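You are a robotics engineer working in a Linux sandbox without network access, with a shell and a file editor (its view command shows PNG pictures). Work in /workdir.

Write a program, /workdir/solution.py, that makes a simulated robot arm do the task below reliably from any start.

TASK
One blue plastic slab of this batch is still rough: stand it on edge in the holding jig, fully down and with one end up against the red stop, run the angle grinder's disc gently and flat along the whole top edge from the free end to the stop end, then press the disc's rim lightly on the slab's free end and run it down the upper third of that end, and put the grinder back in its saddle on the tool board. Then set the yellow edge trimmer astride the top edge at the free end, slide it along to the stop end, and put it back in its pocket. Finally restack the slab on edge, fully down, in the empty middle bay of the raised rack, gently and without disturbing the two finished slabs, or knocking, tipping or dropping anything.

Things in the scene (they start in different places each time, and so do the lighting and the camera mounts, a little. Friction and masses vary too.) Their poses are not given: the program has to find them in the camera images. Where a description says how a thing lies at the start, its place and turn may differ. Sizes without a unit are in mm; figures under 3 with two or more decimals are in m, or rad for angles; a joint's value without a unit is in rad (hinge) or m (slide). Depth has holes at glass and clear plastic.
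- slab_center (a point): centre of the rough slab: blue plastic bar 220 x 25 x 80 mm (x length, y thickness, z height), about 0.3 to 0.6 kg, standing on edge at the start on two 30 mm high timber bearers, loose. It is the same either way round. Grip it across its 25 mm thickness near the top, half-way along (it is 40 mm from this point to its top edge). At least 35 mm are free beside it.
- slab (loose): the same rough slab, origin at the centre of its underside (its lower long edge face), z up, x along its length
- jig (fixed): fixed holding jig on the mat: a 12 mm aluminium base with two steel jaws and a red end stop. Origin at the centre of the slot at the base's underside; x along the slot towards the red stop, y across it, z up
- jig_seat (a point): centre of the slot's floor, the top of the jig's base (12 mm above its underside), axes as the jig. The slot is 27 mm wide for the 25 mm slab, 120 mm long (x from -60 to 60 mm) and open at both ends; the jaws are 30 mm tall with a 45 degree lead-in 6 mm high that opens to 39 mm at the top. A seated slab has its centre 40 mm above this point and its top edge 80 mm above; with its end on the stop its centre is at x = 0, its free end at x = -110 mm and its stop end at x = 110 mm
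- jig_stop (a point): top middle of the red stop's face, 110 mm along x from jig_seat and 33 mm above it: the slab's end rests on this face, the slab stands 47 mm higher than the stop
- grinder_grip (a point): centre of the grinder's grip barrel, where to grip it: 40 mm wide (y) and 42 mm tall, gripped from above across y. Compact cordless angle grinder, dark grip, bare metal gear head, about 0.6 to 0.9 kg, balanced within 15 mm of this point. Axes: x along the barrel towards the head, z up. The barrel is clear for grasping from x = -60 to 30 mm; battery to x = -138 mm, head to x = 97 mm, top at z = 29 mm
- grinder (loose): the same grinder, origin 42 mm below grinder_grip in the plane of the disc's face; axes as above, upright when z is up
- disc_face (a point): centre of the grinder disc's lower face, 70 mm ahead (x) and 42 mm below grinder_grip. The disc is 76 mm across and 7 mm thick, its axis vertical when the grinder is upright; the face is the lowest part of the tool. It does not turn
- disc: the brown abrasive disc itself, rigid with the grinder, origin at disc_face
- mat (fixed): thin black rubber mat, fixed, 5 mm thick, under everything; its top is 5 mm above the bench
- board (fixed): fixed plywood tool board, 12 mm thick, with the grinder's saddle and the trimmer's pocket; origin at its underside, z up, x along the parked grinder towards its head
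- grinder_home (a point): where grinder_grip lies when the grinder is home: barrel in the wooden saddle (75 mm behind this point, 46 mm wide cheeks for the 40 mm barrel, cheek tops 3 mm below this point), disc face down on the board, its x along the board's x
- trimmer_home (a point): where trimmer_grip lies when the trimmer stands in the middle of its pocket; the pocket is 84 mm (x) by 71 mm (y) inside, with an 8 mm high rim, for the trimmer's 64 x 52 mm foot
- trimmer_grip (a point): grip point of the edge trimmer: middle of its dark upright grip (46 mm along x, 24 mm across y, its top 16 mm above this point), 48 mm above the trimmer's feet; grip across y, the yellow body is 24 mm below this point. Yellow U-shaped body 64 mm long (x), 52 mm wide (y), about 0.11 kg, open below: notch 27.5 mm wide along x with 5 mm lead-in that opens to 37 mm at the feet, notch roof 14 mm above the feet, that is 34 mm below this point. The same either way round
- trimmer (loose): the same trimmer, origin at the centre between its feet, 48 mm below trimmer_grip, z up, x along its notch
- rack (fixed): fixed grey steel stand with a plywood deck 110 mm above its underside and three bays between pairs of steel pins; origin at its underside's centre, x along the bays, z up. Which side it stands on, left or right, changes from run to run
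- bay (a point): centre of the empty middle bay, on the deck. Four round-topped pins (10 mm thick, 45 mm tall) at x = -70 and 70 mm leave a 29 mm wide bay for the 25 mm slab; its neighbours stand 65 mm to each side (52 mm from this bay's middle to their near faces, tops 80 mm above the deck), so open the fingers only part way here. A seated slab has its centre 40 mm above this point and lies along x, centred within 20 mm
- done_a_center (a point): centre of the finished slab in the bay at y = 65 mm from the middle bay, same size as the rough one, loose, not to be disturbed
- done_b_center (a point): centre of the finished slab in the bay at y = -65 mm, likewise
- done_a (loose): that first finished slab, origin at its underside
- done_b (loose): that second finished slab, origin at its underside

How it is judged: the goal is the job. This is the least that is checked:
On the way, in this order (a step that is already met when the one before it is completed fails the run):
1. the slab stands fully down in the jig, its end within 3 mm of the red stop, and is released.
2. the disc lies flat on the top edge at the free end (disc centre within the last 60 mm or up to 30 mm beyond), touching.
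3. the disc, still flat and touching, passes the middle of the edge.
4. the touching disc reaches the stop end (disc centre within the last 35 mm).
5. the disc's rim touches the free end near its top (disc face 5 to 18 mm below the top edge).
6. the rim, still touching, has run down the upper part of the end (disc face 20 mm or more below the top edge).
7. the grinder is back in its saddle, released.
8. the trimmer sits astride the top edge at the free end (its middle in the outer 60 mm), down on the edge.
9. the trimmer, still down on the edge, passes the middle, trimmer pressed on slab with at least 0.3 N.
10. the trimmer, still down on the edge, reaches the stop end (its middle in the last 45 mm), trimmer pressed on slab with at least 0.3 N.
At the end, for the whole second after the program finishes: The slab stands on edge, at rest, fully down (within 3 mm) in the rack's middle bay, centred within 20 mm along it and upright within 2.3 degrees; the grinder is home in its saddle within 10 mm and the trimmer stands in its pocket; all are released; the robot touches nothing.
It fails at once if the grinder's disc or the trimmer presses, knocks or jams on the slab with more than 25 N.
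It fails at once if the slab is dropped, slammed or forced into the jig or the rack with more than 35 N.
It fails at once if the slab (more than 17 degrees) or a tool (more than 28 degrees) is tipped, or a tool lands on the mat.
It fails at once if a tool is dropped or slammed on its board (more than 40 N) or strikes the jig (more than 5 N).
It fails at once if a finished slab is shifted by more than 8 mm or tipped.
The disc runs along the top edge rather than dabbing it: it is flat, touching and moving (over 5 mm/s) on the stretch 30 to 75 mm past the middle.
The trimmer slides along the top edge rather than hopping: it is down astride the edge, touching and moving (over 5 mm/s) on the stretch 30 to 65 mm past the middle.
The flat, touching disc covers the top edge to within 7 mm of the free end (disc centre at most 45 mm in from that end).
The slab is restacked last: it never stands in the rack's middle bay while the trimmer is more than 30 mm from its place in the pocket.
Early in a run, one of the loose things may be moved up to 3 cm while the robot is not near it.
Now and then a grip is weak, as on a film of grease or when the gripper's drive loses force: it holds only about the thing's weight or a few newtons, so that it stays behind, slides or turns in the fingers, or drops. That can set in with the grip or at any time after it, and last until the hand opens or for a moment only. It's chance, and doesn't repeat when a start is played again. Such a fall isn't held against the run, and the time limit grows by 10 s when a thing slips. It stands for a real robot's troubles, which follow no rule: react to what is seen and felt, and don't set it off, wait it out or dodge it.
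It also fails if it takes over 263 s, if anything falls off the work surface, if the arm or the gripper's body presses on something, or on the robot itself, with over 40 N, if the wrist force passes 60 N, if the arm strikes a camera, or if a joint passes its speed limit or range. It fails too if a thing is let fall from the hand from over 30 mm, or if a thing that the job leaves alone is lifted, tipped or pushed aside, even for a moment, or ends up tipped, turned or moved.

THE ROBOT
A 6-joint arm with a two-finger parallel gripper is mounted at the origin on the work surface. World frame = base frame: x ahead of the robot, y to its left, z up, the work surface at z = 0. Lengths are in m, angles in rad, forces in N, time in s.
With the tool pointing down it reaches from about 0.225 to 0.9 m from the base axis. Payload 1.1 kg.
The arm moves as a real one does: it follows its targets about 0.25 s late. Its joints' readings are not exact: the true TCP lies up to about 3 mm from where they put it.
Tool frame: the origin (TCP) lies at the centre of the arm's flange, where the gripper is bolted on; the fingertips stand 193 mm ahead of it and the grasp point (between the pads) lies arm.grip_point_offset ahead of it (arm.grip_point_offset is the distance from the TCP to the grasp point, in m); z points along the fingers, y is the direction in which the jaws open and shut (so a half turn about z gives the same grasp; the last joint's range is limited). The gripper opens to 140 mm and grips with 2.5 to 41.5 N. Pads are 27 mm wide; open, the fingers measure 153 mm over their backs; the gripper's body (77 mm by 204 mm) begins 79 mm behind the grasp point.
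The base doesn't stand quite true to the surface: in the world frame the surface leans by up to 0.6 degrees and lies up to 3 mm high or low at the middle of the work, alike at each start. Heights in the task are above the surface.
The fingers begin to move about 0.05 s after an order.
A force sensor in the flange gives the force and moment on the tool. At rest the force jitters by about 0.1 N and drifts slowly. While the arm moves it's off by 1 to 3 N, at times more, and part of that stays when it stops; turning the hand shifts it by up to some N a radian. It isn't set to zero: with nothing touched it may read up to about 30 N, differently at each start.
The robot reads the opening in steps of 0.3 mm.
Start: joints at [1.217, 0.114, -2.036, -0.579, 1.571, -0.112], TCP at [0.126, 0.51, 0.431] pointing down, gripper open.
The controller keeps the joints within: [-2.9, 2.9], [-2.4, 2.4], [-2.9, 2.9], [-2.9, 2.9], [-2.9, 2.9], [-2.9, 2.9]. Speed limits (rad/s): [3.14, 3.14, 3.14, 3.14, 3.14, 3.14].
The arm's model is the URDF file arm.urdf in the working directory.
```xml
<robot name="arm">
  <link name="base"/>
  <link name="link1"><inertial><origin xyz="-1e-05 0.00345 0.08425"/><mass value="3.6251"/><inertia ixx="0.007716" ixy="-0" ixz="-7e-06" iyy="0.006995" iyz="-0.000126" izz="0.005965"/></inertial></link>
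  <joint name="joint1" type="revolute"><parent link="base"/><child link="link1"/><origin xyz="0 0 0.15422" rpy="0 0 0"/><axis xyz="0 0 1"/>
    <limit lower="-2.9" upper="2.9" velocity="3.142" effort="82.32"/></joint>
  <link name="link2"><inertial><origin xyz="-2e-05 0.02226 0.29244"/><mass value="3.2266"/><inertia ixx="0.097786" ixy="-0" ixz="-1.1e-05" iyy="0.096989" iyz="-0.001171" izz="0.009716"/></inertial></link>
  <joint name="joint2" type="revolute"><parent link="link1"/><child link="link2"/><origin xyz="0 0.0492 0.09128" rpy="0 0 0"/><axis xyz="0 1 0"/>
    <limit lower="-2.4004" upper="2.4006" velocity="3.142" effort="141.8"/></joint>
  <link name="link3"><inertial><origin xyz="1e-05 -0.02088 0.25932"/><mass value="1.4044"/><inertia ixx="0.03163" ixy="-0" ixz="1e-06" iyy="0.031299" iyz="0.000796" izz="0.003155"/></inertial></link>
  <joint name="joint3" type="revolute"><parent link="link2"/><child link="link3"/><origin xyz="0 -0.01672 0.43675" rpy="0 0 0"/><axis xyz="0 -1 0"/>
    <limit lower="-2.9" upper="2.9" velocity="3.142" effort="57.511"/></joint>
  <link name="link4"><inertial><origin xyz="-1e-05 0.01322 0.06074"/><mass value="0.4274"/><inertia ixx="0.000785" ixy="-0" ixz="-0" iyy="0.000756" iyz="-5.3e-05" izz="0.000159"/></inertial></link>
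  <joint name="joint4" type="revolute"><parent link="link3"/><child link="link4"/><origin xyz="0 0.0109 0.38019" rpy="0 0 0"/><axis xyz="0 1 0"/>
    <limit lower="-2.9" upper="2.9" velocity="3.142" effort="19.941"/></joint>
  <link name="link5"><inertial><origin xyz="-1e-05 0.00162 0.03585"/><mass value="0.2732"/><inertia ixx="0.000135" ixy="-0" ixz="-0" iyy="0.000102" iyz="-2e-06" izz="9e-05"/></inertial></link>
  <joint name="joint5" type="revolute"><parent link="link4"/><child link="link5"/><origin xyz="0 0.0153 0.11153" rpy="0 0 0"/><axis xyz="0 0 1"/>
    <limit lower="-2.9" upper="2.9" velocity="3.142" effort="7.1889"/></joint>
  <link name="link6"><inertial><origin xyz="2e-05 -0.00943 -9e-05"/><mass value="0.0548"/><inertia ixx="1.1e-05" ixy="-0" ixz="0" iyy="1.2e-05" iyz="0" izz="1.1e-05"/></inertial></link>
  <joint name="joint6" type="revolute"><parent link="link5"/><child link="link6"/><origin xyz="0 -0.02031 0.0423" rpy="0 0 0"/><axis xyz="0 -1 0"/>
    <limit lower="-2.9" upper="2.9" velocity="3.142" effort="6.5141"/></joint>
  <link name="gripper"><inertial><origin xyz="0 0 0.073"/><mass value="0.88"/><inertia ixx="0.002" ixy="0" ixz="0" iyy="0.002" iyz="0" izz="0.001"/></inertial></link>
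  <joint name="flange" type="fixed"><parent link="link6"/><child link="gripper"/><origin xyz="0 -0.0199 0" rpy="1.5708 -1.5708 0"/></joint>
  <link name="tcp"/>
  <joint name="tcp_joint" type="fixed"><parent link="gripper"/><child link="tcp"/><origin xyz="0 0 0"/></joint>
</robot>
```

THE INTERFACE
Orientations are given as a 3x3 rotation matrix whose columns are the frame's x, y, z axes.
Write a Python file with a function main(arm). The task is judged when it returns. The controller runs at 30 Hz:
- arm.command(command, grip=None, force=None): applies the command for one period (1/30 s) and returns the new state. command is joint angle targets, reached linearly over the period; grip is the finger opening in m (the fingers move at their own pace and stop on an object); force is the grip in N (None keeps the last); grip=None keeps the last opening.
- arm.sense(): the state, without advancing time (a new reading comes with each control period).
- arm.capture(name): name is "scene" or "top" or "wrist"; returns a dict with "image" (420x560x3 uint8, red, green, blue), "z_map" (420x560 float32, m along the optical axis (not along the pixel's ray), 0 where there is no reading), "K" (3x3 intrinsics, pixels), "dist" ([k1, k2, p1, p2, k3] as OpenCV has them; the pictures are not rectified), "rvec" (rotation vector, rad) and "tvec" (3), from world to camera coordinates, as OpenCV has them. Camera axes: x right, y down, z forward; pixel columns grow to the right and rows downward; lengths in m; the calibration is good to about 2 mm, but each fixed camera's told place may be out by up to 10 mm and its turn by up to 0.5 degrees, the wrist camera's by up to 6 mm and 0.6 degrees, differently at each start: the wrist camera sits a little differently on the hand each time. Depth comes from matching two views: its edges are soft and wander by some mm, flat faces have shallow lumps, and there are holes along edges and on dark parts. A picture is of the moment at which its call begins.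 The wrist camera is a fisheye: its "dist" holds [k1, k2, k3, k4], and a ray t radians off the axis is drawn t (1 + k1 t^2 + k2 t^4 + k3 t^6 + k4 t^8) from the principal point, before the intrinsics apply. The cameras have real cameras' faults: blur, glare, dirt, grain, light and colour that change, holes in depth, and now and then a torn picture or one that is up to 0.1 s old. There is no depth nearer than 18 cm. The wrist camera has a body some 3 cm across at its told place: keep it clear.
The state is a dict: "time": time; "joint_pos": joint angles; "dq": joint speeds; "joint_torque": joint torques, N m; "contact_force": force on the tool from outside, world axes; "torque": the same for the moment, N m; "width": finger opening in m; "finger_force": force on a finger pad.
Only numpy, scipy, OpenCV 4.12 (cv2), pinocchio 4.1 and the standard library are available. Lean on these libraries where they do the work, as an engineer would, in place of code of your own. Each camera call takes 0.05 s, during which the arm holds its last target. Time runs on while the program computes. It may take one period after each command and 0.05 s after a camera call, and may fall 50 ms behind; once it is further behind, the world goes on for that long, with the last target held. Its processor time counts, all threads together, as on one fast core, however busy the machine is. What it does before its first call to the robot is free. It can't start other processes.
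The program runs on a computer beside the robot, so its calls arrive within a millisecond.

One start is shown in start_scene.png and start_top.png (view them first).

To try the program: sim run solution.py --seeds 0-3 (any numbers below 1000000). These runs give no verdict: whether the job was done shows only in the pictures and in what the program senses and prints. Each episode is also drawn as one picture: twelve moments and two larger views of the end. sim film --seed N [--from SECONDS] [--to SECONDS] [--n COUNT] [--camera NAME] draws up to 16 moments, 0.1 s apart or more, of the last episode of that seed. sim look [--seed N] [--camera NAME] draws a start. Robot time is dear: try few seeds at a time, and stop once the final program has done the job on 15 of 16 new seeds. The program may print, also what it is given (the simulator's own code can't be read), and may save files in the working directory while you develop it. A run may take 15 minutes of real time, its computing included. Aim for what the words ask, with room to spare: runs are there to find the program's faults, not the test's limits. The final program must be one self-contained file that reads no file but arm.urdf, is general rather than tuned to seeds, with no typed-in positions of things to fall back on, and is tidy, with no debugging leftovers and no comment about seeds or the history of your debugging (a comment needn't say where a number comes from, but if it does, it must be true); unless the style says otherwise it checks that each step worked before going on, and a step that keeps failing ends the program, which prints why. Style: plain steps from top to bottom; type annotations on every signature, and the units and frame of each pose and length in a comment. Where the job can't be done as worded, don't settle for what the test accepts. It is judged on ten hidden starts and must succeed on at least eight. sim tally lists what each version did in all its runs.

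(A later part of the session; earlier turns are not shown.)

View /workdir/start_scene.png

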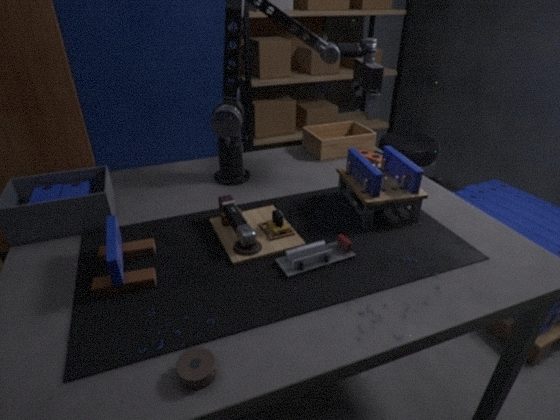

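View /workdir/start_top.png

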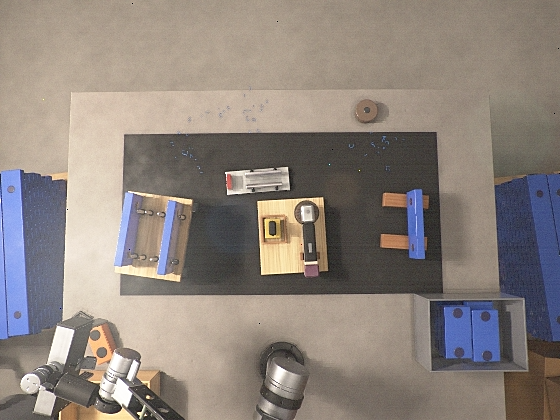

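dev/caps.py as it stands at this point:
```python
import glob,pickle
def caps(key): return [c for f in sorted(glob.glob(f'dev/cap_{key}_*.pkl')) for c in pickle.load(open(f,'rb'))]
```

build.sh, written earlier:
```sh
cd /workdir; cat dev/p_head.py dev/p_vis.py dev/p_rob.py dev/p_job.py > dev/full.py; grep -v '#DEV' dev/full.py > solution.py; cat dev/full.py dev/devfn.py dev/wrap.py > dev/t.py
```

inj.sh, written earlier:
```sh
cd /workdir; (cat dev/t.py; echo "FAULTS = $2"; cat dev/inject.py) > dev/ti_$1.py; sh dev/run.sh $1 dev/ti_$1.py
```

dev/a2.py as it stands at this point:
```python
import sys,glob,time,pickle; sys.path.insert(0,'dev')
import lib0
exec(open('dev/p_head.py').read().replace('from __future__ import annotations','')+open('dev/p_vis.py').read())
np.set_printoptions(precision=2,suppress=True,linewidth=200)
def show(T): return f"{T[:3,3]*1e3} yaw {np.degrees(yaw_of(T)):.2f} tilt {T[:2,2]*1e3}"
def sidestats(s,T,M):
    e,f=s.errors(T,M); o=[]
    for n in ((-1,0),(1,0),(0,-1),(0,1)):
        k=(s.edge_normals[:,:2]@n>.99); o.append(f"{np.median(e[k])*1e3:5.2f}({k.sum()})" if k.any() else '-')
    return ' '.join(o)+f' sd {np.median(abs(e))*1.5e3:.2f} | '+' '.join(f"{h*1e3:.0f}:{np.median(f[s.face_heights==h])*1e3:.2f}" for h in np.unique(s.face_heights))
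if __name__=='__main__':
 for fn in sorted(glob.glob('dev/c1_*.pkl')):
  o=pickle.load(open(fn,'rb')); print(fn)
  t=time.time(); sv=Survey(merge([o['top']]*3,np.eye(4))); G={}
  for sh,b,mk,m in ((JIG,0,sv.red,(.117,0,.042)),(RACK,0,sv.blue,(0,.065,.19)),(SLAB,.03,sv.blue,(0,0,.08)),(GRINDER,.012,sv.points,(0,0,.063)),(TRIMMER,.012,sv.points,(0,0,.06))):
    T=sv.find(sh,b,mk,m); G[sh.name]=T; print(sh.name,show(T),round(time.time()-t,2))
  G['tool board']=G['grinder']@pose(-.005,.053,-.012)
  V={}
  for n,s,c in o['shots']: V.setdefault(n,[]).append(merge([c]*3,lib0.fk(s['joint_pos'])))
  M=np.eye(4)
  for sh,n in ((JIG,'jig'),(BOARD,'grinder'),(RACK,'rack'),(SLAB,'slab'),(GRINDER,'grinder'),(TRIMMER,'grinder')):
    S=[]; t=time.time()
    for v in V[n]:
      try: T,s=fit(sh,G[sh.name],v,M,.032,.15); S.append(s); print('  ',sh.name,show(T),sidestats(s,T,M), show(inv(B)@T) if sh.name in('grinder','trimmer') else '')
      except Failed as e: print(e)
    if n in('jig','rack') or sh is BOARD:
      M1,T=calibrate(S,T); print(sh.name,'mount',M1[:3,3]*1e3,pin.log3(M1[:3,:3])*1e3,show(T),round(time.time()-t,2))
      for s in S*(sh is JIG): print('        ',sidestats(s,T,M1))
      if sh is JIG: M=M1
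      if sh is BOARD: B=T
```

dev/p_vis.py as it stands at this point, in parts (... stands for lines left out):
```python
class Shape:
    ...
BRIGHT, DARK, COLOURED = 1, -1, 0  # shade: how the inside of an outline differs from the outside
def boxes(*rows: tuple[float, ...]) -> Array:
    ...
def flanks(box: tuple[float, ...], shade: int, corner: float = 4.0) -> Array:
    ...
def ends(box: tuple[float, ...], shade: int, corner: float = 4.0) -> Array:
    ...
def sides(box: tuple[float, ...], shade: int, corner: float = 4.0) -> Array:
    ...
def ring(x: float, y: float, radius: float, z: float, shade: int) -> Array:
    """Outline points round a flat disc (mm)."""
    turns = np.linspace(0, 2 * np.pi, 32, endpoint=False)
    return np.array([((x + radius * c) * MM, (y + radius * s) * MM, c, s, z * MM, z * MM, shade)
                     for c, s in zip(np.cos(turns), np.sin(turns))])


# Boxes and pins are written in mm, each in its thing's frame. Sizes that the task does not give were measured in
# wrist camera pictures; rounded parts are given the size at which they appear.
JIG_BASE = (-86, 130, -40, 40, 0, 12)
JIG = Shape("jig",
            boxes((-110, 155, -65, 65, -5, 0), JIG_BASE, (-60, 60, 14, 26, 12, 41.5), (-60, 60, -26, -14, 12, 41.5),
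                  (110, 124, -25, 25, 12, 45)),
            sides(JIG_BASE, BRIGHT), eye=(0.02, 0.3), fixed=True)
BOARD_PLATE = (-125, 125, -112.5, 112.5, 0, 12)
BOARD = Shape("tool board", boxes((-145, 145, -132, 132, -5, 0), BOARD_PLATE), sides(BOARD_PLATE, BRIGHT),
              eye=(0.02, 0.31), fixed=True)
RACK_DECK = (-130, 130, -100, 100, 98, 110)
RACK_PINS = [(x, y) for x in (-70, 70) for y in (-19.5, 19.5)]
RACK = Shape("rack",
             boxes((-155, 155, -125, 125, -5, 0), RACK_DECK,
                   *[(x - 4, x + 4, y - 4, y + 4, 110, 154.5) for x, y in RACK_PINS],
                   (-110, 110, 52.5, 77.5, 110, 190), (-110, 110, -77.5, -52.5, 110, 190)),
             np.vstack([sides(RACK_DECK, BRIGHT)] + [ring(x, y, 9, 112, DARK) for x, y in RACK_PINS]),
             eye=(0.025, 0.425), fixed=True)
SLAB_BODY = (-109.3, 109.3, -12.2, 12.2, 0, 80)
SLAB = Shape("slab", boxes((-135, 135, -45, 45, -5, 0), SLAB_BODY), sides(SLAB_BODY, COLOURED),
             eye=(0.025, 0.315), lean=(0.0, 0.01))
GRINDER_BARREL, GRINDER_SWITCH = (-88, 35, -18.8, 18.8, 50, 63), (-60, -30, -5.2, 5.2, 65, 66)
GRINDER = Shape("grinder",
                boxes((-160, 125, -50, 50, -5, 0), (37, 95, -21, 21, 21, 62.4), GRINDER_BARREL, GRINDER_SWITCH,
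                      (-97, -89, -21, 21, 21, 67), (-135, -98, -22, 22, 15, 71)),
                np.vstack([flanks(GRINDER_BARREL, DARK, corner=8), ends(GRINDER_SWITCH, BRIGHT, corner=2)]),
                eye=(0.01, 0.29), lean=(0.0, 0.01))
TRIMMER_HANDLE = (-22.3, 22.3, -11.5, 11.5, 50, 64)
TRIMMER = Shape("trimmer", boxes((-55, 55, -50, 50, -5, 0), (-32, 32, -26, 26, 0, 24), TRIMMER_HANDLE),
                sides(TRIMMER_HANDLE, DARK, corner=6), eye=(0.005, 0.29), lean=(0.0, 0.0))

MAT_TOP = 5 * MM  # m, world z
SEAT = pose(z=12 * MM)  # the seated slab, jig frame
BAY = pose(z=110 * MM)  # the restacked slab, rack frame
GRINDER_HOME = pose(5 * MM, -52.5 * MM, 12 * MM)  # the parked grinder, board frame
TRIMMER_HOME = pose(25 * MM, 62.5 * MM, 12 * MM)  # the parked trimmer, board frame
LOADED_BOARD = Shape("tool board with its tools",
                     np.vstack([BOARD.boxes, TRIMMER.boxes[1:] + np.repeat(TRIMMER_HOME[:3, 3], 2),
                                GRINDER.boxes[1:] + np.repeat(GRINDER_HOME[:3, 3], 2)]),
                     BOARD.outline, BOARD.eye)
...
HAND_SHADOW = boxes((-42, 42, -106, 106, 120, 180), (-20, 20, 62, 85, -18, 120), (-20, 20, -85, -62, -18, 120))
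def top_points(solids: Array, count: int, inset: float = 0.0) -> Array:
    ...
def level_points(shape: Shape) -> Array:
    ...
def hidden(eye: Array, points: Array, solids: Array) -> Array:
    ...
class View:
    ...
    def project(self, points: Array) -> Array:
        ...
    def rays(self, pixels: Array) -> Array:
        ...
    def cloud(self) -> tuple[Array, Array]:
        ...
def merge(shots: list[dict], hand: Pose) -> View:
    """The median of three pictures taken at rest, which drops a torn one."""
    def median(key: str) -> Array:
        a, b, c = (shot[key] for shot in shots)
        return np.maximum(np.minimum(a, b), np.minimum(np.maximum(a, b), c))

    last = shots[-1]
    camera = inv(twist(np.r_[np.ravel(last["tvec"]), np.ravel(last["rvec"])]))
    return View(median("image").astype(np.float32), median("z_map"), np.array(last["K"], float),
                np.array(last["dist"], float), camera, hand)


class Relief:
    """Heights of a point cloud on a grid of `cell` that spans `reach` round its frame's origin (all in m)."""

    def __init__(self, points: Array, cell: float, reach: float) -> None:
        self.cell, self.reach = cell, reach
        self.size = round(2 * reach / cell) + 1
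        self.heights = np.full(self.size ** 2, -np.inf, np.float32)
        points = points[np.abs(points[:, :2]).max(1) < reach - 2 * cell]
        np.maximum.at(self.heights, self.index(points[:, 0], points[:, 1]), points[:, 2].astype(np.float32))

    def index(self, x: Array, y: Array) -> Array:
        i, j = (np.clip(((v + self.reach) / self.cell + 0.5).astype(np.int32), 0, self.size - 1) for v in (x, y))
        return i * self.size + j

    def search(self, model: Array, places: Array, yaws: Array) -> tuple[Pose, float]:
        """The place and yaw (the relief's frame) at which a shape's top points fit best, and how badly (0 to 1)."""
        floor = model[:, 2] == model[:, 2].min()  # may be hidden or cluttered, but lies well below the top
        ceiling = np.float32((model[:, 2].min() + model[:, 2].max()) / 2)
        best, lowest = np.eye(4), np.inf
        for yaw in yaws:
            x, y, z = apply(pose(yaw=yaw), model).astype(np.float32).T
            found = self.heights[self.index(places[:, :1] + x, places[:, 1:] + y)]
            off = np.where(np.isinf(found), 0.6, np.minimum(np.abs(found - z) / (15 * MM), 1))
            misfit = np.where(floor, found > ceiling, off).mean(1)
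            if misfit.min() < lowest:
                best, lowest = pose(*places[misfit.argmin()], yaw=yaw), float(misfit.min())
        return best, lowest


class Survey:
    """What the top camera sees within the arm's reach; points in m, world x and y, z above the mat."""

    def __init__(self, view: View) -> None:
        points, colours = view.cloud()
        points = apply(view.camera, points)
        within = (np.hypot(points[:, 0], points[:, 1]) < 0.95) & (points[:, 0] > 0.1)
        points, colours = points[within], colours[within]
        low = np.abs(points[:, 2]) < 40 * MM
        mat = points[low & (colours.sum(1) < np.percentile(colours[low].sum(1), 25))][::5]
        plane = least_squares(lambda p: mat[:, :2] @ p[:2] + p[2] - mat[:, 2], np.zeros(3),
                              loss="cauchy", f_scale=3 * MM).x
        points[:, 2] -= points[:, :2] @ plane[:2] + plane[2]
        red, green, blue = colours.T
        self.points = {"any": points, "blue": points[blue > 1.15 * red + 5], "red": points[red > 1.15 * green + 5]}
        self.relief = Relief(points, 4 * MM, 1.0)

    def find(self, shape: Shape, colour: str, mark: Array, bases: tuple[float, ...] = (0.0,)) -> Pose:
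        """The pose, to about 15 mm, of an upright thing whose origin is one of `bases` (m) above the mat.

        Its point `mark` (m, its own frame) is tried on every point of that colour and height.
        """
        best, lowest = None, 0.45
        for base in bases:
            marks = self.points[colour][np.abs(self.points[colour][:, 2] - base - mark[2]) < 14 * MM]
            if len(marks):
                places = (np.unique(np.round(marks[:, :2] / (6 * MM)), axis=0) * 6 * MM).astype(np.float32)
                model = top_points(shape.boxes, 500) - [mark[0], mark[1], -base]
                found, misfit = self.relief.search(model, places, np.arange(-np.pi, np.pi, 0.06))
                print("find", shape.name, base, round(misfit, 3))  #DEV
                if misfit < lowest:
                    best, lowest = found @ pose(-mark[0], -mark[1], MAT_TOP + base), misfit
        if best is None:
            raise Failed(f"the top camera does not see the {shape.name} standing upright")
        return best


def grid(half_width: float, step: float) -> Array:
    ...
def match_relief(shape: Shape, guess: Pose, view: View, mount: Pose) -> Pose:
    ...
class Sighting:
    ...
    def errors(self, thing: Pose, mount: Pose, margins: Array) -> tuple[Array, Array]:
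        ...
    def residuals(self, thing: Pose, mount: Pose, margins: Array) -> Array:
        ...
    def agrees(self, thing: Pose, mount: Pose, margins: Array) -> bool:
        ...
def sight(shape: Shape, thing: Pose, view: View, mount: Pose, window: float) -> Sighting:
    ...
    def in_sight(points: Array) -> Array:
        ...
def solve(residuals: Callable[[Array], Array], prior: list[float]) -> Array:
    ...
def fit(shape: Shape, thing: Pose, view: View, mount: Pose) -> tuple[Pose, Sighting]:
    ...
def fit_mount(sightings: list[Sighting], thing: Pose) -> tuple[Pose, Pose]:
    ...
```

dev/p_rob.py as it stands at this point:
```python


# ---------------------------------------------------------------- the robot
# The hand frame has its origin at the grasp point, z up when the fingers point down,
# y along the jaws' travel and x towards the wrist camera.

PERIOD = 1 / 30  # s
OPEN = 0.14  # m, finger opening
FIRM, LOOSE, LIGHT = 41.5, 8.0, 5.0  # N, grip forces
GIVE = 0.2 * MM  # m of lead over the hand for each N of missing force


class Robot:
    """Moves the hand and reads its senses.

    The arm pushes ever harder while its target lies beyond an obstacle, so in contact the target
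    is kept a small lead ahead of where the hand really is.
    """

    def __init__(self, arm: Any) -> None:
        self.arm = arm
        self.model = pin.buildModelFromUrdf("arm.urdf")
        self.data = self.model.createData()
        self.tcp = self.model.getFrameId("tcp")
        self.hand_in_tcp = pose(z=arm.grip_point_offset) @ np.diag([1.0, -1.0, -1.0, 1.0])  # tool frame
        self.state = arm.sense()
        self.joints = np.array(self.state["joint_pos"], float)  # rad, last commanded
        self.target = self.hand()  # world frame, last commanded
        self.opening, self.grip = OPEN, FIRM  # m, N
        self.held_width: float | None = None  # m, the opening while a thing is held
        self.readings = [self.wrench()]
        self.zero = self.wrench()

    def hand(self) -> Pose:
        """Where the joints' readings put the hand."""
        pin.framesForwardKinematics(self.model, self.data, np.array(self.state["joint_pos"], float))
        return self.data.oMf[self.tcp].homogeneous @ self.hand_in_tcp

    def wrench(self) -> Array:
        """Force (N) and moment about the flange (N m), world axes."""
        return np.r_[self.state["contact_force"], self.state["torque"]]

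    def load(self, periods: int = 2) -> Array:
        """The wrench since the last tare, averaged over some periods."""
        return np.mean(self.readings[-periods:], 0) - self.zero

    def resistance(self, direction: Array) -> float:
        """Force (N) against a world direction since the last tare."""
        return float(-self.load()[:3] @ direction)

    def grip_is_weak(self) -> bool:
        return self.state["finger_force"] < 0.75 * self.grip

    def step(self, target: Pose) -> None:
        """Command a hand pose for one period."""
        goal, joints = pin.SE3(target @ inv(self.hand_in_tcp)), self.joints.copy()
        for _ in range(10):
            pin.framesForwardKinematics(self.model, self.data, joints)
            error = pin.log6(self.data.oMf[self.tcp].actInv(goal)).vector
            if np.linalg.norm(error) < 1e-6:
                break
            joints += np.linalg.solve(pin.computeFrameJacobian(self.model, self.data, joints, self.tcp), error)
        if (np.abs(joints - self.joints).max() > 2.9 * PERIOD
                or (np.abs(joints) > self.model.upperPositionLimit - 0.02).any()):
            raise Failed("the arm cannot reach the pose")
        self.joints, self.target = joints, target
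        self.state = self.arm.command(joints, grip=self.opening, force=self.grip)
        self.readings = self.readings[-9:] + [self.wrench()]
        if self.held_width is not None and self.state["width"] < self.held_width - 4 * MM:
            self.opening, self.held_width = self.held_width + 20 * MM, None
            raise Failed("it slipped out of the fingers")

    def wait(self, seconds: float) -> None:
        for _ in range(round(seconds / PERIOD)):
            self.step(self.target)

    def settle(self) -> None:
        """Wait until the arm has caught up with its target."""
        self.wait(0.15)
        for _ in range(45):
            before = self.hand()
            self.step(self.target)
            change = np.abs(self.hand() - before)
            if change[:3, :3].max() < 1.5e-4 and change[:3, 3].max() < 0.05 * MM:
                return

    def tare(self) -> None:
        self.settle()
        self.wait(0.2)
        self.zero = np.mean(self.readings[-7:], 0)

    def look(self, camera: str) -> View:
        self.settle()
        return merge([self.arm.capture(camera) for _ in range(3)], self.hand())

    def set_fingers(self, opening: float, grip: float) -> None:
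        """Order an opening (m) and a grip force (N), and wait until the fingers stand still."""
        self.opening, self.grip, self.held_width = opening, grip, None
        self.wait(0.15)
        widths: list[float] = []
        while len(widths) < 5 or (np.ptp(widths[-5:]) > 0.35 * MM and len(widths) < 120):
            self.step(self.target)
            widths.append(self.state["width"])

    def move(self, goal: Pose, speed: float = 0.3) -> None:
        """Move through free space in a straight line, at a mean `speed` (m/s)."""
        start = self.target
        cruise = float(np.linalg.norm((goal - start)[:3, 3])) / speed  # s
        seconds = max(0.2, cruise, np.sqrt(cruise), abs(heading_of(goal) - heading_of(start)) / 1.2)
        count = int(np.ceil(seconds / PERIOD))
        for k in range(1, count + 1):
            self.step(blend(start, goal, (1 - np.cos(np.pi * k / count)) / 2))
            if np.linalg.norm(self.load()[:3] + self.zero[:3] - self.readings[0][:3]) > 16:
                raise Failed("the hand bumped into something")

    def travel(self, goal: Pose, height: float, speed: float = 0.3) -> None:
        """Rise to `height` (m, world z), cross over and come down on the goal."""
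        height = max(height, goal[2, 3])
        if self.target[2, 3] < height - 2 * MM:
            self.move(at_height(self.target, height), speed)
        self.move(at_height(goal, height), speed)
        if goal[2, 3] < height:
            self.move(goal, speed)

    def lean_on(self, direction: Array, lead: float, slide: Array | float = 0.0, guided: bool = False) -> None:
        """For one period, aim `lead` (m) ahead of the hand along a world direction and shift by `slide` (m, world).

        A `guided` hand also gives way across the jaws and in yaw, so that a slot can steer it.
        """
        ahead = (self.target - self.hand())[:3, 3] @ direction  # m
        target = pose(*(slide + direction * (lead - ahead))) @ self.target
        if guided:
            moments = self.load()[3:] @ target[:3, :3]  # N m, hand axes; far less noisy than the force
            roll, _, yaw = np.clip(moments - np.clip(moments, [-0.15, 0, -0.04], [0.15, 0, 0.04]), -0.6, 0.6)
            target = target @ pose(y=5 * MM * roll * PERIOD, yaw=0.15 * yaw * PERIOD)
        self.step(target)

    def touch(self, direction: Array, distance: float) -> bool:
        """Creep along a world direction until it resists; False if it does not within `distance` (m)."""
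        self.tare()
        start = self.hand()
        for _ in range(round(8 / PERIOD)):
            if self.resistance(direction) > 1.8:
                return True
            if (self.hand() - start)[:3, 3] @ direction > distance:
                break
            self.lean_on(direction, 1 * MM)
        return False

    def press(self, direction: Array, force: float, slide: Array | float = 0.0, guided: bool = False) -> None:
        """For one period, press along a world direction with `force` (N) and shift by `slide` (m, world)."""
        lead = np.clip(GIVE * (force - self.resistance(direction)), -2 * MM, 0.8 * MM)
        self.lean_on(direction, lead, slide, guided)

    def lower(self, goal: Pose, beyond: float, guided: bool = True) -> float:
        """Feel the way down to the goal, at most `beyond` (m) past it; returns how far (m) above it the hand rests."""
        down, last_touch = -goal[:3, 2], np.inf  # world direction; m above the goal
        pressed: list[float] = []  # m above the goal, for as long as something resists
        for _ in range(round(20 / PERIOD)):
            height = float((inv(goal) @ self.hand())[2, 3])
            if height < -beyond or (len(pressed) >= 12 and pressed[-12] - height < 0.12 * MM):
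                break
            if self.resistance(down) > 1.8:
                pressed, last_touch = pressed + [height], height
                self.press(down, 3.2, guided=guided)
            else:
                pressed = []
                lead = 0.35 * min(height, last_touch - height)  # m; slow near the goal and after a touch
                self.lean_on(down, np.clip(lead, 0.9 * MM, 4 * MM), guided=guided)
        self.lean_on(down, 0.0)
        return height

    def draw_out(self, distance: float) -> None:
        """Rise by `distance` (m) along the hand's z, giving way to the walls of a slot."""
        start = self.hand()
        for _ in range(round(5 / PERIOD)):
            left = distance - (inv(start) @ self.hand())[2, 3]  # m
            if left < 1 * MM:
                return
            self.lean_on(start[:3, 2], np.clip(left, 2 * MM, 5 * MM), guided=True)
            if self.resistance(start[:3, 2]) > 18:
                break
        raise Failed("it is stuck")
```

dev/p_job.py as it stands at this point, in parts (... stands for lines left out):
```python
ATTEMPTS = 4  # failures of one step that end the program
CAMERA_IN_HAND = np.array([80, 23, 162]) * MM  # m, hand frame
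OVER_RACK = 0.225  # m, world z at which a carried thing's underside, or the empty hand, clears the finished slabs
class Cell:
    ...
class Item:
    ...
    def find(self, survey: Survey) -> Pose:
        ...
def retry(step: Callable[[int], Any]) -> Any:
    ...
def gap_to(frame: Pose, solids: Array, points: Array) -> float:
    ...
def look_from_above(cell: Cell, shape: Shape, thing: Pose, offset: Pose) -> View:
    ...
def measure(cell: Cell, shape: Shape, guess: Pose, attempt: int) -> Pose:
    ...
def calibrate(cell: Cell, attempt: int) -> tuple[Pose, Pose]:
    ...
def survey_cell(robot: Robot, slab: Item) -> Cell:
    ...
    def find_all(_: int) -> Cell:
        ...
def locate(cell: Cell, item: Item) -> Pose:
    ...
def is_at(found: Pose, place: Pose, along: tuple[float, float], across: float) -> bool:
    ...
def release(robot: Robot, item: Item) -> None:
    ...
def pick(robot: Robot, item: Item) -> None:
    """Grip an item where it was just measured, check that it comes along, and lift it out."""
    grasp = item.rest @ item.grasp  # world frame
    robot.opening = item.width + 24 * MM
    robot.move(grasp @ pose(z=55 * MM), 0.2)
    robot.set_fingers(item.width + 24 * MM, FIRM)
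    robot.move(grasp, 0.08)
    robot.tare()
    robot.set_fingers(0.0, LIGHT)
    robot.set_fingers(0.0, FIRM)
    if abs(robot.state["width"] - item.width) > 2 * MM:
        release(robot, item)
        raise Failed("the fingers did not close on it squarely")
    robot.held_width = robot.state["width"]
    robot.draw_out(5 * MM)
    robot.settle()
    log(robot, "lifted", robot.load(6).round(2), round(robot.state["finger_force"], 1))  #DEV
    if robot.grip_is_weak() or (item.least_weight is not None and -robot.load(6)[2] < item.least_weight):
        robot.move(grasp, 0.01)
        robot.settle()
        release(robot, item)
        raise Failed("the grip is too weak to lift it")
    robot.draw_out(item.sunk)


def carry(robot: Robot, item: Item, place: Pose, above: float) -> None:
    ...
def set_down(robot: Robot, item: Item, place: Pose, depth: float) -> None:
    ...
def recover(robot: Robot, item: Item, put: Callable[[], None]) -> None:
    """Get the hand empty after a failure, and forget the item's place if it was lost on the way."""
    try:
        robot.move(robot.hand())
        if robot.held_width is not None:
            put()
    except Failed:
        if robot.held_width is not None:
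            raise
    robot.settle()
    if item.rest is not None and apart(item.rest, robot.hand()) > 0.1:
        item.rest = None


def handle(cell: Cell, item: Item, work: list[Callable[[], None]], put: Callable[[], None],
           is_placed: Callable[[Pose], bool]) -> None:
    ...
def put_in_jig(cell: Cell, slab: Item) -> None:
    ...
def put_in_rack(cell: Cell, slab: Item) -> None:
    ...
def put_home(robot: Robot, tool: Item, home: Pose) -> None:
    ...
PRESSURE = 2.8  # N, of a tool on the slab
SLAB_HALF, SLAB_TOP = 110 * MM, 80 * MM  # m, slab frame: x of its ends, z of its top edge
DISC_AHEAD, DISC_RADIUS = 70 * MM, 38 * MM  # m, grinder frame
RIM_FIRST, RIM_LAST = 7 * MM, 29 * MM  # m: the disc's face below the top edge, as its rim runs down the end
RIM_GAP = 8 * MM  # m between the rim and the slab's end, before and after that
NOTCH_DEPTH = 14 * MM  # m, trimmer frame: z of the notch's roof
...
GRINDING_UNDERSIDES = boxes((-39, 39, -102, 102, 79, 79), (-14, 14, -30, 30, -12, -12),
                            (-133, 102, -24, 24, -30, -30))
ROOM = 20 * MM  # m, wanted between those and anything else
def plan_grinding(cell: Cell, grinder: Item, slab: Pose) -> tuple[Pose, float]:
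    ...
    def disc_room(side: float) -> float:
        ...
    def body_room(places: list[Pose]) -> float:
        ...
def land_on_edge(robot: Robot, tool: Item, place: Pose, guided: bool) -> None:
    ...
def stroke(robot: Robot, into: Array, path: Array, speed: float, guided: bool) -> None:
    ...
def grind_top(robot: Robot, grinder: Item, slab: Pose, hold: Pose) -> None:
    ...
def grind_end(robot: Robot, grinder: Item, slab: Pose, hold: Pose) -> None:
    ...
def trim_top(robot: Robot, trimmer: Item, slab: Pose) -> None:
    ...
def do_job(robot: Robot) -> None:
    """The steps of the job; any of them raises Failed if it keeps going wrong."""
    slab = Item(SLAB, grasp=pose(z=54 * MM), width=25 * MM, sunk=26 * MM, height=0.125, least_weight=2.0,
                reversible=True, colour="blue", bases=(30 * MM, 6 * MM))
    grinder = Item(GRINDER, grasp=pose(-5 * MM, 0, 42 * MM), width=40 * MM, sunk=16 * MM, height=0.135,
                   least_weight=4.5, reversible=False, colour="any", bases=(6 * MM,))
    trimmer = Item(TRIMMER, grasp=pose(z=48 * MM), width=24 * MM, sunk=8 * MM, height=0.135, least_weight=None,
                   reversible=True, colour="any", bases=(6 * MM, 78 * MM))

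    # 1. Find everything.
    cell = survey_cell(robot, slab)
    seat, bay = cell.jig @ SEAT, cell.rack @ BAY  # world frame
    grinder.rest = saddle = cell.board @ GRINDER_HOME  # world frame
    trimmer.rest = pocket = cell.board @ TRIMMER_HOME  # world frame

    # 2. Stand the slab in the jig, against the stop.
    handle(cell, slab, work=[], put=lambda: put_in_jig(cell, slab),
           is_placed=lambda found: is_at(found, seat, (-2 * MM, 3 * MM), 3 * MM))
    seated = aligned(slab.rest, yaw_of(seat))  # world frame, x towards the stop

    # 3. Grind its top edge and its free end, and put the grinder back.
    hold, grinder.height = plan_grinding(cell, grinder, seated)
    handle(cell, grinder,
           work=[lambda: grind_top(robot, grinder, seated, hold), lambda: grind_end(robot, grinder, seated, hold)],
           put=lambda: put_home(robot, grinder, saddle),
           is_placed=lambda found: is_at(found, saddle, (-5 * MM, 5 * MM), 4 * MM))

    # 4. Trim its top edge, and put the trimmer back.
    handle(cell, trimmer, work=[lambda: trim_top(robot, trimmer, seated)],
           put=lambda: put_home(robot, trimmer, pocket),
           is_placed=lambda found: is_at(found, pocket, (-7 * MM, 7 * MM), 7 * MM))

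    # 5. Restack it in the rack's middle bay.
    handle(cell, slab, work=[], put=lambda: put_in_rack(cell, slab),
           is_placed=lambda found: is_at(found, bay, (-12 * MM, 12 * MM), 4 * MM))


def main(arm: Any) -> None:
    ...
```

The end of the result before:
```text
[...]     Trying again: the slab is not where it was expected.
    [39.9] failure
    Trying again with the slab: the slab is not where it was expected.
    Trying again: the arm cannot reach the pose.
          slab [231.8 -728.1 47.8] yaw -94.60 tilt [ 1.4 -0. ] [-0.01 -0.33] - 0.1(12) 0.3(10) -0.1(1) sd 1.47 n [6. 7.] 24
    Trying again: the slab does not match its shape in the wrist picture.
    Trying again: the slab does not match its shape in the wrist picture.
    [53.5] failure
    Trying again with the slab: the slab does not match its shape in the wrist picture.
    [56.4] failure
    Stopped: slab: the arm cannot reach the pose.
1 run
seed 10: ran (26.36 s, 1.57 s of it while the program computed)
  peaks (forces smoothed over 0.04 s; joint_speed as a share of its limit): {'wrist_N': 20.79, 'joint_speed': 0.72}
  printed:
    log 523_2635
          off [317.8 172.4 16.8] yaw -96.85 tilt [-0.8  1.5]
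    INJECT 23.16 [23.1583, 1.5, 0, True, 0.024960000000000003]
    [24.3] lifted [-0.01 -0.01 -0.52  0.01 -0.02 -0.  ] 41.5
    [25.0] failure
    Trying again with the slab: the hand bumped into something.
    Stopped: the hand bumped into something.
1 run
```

```bash
cd /workdir; grep find dev/out_8.txt; sim film --seed 8 --from 27 --to 28.2 --n 6 --camera scene
```

View /workdir/pics/part_4_8.png

```text
    find slab 0.03 0.156
    find slab 0.006 0.313
    find jig 0.0 0.26
    find tool board with its tools 0.0 0.281
    find rack 0.0 0.32
    find slab 0.03 0.294
    find slab 0.006 0.283
    find slab 0.03 0.28
    find slab 0.006 0.298
picture: /workdir/pics/part_4_8.png
```

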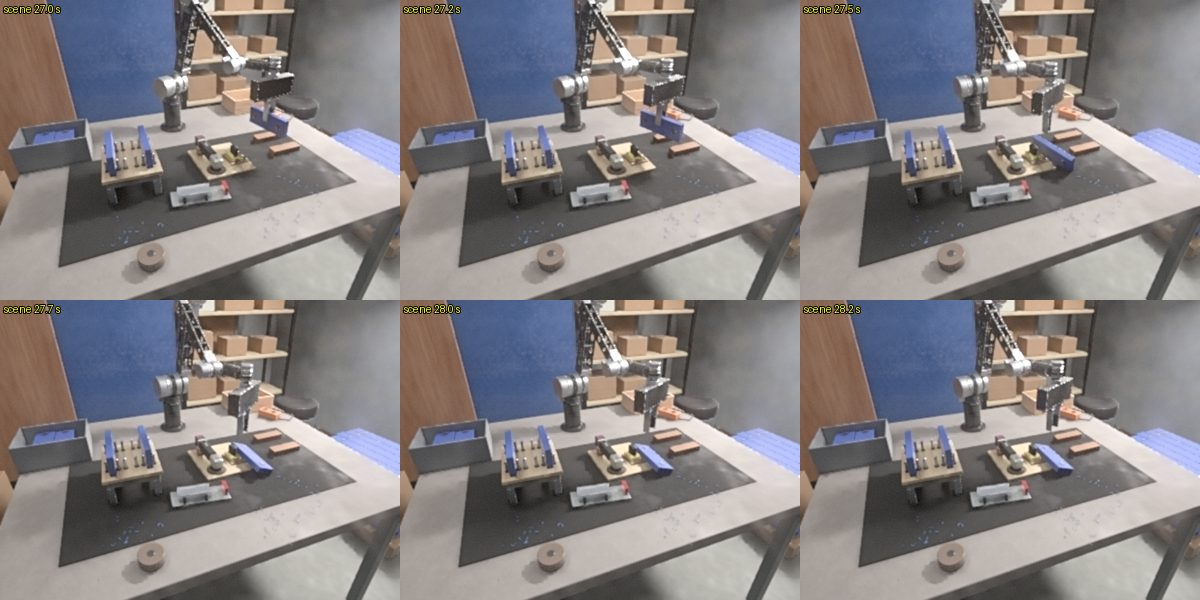

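```bash
cd /workdir; python - <<'E'
s=open('dev/p_vis.py').read()
s=s.replace('''        red, green, blue = colours.T
''','''        first, last = np.percentile(points[np.abs(points[:, 2]) < 10 * MM, :2], [1, 99], axis=0)  # m, the bench
        self.relief = Relief(points, 4 * MM, 1.0)
        on_bench = ((points[:, :2] > first) & (points[:, :2] < last)).all(1)
        points, (red, green, blue) = points[on_bench], colours[on_bench].T
''').replace('''green + 5]}
        self.relief = Relief(points, 4 * MM, 1.0)
''','''green + 5]}
''').replace("best, lowest = None, 0.45","best, lowest = None, 0.45 if shape.fixed else 0.33").replace("BOARD.outline, BOARD.eye)","BOARD.outline, BOARD.eye, fixed=True)").replace("What the top camera sees within the arm's reach","What the top camera sees on the bench")
open('dev/p_vis.py','w').write(s)
s=open('dev/p_rob.py').read()
s=s.replace('''    def travel(''','''    def halt(self) -> None:
        """Bring the target back to where the hand is, which takes the force out of a bump."""
        start, goal = self.target, self.hand()  # world frame
        for share in np.linspace(0.1, 1, 10):
            self.step(blend(start, goal, share))
        self.wait(0.35)

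    def travel(''')
open('dev/p_rob.py','w').write(s)
s=open('dev/p_job.py').read()
s=s.replace("        robot.move(robot.hand())\n","        robot.halt()\n").replace('''            raise
    robot.settle()
''','''            raise
''').replace('''        robot.move(grasp, 0.01)
        robot.settle()
''','''        robot.lower(grasp, 0.0)
''').replace("bases=(30 * MM, 6 * MM)","bases=(30 * MM, 12 * MM, 0.0)").replace("bases=(6 * MM,)","bases=(12 * MM, 0.0)").replace("bases=(6 * MM, 78 * MM)","bases=(12 * MM, 0.0, 78 * MM)")
open('dev/p_job.py','w').write(s)
E
sh dev/build.sh; python - <<'E'
import sys; sys.path.insert(0,'dev')
from caps import caps
import t
C=caps('38_54'); 
for i in range(0,len(C),3):
    if C[i][0]=='top':
        sv=t.Survey(t.merge([c[2] for c in C[i:i+3]],t.np.eye(4)))
        for sh,col,b in ((t.SLAB,'blue',(.03,.012,0)),(t.TRIMMER,'any',(.012,0,.078)),(t.GRINDER,'any',(.012,0))):
            try: print(t.show(sv.find(sh,col,t.np.array([0,0,sh.boxes[-1,5]]),b)))
            except t.Failed as e: print(e)
E
```

```text
find slab 0.03 0.156
find slab 0.012 0.282
find slab 0 0.344
[414.0 402.0 35.0] yaw -1.24 tilt [0. 0.]
find trimmer 0.012 0.207
find trimmer 0 0.324
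find trimmer 0.078 0.399
[474.0 150.0 17.0] yaw 2.20 tilt [0. 0.]
find grinder 0.012 0.231
find grinder 0 0.4
[456.0 42.0 17.0] yaw -1.24 tilt [0. 0.]
find slab 0.03 0.307
find slab 0.012 0.282
find slab 0 0.286
[534.0 -414.0 17.0] yaw -173.12 tilt [0. 0.]
find trimmer 0.012 0.279
find trimmer 0 0.338
find trimmer 0.078 0.401
[468.0 144.0 17.0] yaw -1.24 tilt [0. 0.]
find grinder 0.012 0.202
find grinder 0 0.418
[450.0 42.0 17.0] yaw 2.20 tilt [0. 0.]
find slab 0.03 0.294
find slab 0.012 0.287
find slab 0 0.303
[114.0 -600.0 17.0] yaw -87.18 tilt [0. 0.]
find trimmer 0.012 0.271
find trimmer 0 0.349
find trimmer 0.078 0.421
[468.0 144.0 17.0] yaw 9.08 tilt [0. 0.]
find grinder 0.012 0.21
find grinder 0 0.4
[450.0 42.0 17.0] yaw -1.24 tilt [0. 0.]
```

```bash
cd /workdir; python - <<'E'
s=open('dev/p_vis.py').read()
s=s.replace("off).mean(1)\n","off).sum(1) / (~floor).sum()\n").replace("0.45 if shape.fixed else 0.33","0.75").replace("and how badly (0 to 1).","and their misfit.\n\n        The misfit is 0 for a perfect fit and about 1 where there is nothing.\n        ")
open('dev/p_vis.py','w').write(s)
E
sh dev/build.sh; python - <<'E'
import sys,glob,pickle; sys.path.insert(0,'dev')
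from caps import caps
import t
for C in (caps('38_54'),caps('523_2635')):
  for i in range(0,len(C),3):
    if C[i][0]=='top':
        sv=t.Survey(t.merge([c[2] for c in C[i:i+3]],t.np.eye(4)))
        for sh,col,b in ((t.SLAB,'blue',(.03,.012,0)),(t.TRIMMER,'any',(.012,))):
            try: print(t.show(sv.find(sh,col,t.np.array([0,0,sh.boxes[-1,5]]),b)))
            except t.Failed as e: print(e)
E
rm -f dev/log_* dev/cap_*
sh dev/inj.sh 8 "[('put_in_jig',1,1.5,0.25,1.5,True),('stroke',1,2.0,None,5,True)]" > dev/o1 & 
sh dev/inj.sh 10 "[('pick',1,3.2,1.5,0,True),('stroke',3,3.0,4.5,0,True),('put_in_rack',1,7.0,0.5,0,True)]" > dev/o2; wait; cat dev/o1 dev/o2; grep -h find dev/out_8.txt dev/out_10.txt
```

```text
find slab 0.03 0.415
find slab 0.012 0.748
find slab 0 0.913
[414.0 402.0 35.0] yaw -1.24 tilt [0. 0.]
find trimmer 0.012 0.419
[474.0 150.0 17.0] yaw 2.20 tilt [0. 0.]
find slab 0.03 0.815
find slab 0.012 0.749
find slab 0 0.76
[534.0 -414.0 17.0] yaw -173.12 tilt [0. 0.]
find trimmer 0.012 0.565
[468.0 144.0 17.0] yaw -1.24 tilt [0. 0.]
find slab 0.03 0.781
find slab 0.012 0.763
find slab 0 0.805
the top camera does not see the slab standing upright
find trimmer 0.012 0.548
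[468.0 144.0 17.0] yaw 9.08 tilt [0. 0.]
find slab 0.03 0.404
find slab 0.012 0.798
find slab 0 0.904
[468.0 354.0 35.0] yaw -4.67 tilt [0. 0.]
find trimmer 0.012 0.442
[450.0 96.0 17.0] yaw -4.67 tilt [0. 0.]
seed 8: ran (213.32 s, 3.6 s of it while the program computed)
  peaks (forces smoothed over 0.04 s; joint_speed as a share of its limit): {'wrist_N': 10.12, 'joint_speed': 0.8}
  printed:
    log 38_54
          off [465.3 310.1 15.3] yaw -84.43 tilt [2.  4.9]
    [24.6] lifted [ 0.16 -0.24 -5.04 -0.   -0.01  0.01] 41.5
    INJECT 27.55 [27.55, 0.25, 1.5, True, 0.024960000000000003]
    [33.5] down 24.26 [-0.0 0.1 24.2] yaw -0.11 tilt [-0.3 -0.2]
    [34.0] down again 23.94
          off [-5.8 1.0 0.0] yaw -0.39 tilt [0.  1.9]
    [36.9] failure
    Trying again with the slab: it does not stand properly in its place.
          off [-8.1 1.0 0.0] yaw -0.30 tilt [-0.   1.9]
    [43.6] lifted [-1.99  0.02 -5.6   0.06  0.47  0.13] 41.4
    [55.0] stop [8.7 -0.0 1.9] yaw -0.03 tilt [0.4 0. ]
    [56.9] down 0.18 [8.7 -0.3 0.2] yaw -0.11 tilt [-0.5  1.1]
          off [-0.4 0.0 0.0] yaw -0.06 tilt [-0.2  1.9]
    plan -0.005 40 [0.006  0.0144 0.    ]
    [67.6] lifted [-0.28 -0.68 -8.91 -0.01 -0.02  0.01] 41.5
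    [77.3] landed -0.81
    INJECT 79.28 [79.275, None, 5, True, 0.03968]
    [81.4] failure
    Trying again with the grinder: it slips in the fingers.
    [90.5] down 2.5 [0.0 0.0 2.5] yaw -0.00 tilt [-0.1 -0.1]
    [90.9] down again 2.5
    [98.0] lifted [ 0.26  0.04 -8.09 -0.   -0.01 -0.  ] 41.5
    [107.8] landed -0.7
    [115.8] stroke [1.87 2.89 4.19] -0.14
    [122.6] rim -0.31
    [126.0] stroke [2.29 3.16 4.51] 0.01
    [135.7] down -0.24 [0.1 0.0 -0.2] yaw 0.00 tilt [-0.5 -0. ]
          off [-0.1 -0.4 -0.3] yaw 0.03 tilt [ 3.3 -0. ]
    [144.3] lifted [-0.2  -0.16 -1.03  0.01 -0.    0.01] 16.6
    [147.1] failure
    Trying again with the trimmer: the grip is too weak to lift it.
    [153.8] lifted [ 1.12 -0.25 -0.27 -0.04  0.   -0.01] 2.6
    [156.5] failure
    Trying again with the trimmer: the grip is too weak to lift it.
    [163.2] lifted [ 0.49  0.34 -1.66  0.   -0.01 -0.02] 41.5
    [171.3] landed -0.22
    [178.8] stroke [2.09 2.75 3.71] 0.03
    [187.8] down 0.1 [0.3 0.1 0.1] yaw -0.00 tilt [-1.1 -0.2]
          off [0.3 -0.3 0.0] yaw 0.05 tilt [ 0. -0.]
          off [186.6 203.4 -97.9] yaw 83.87 tilt [0.4 2.9]
    [197.9] lifted [-0.37 -0.69 -5.41 -0.11  0.03  0.  ] 41.5
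    [209.0] down 0.28 [0.3 -0.3 0.3] yaw -0.01 tilt [-1.2  0.9]
          off [-0.3 0.4 0.1] yaw -0.30 tilt [-0.2  6. ]
    Done: the slab is ground, trimmed and restacked, and both tools are back.
    WEAK [[143.475, 16.623, 41.5, 0.0, 0.024], [155.508, 2.59, 41.5, 0.0, 0.024]]
1 run
seed 10: ran (169.15 s, 4.8 s of it while the program computed)
  peaks (forces smoothed over 0.04 s; joint_speed as a share of its limit): {'wrist_N': 8.38, 'joint_speed': 0.72}
  printed:
    log 523_2635
          off [317.9 172.4 16.8] yaw -96.86 tilt [-1.9  1.2]
    INJECT 23.98 [23.9833, 1.5, 0, True, 0.024960000000000003]
    [25.1] lifted [ 0.56  0.08  0.06 -0.    0.    0.01] 41.5
    [28.4] failure
    Trying again with the slab: the grip is too weak to lift it.
          off [318.5 172.0 16.9] yaw -97.07 tilt [-1.8  2.2]
    [35.2] lifted [ 0.65  0.01 -3.92  0.    0.    0.02] 41.5
    [47.9] stop [-8.4 0.1 2.2] yaw -0.04 tilt [-1.  -0.4]
    [49.8] down -0.23 [-8.4 0.4 -0.2] yaw -0.06 tilt [ 0.7 -1.2]
          off [-0.9 0.2 -0.2] yaw -179.97 tilt [-1.4 -1.3]
    plan 0.0 -90 [0.006 0.02  0.02 ]
    [59.5] lifted [ 0.04  0.17 -7.4   0.01 -0.   -0.01] 41.5
    [67.5] landed -1.09
    [75.4] stroke [1.93 2.86 4.16] 0.1
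    [81.7] rim 0.58
    [85.0] stroke [2.49 3.06 4.09] -0.08
    [108.6] down -0.38 [0.1 0.1 -0.3] yaw -0.00 tilt [-0.1 -0. ]
          off [-0.2 -0.1 -0.3] yaw 0.22 tilt [2.4 0. ]
    [117.2] lifted [ 1.06  0.79 -1.21 -0.    0.01  0.01] 20.7
    [120.0] failure
    Trying again with the trimmer: the grip is too weak to lift it.
    [126.7] lifted [-0.2  -0.39 -2.11  0.03 -0.02  0.  ] 41.5
    [134.4] landed 0.08
    [135.6] failure
    Trying again with the trimmer: it slips in the fingers.
    INJECT 137.43 [137.4333, 4.5, 0, True, 0.024]
    Trying again: the trimmer does not match its shape in the wrist picture.
    Trying again: the trimmer does not match its shape in the wrist picture.
          trimmer [445.2 106.4 -13.3] yaw -28.03 tilt [2.4 1.5] [-0.46 -0.06] 0.0(3) -0.1(1) 0.2(7) -0.0(17) sd 1.13 n [ 3. 13.] 99
    Trying again: the trimmer does not match its shape in the wrist picture.
          trimmer [548.8 106.3 4.0] yaw 20.43 tilt [2.4 1.5] [-0.01  0.02] 0.2(8) - - -0.0(7) sd 1.12 n [6. 6.] 74
    [154.9] failure
    Trying again with the trimmer: the trimmer does not match its shape in the wrist picture.
    [167.6] failure
    Stopped: trimmer: the fingers did not close on it squarely.
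    WEAK [[25.983, 19.428, 41.5, 0.0, 0.025], [137.433, 21.147, 41.5, 0.0, 0.024]]
1 run
    find slab 0.03 0.415
    find slab 0.012 0.748
    find slab 0.0 0.913
    find jig 0.0 0.378
    find tool board with its tools 0.0 0.329
    find rack 0.0 0.396
    find slab 0.03 0.404
    find slab 0.012 0.798
    find slab 0.0 0.904
    find jig 0.0 0.394
    find tool board with its tools 0.0 0.315
    find rack 0.0 0.404
    find trimmer 0.012 0.605
    find trimmer 0.0 0.556
    find trimmer 0.078 0.791
```

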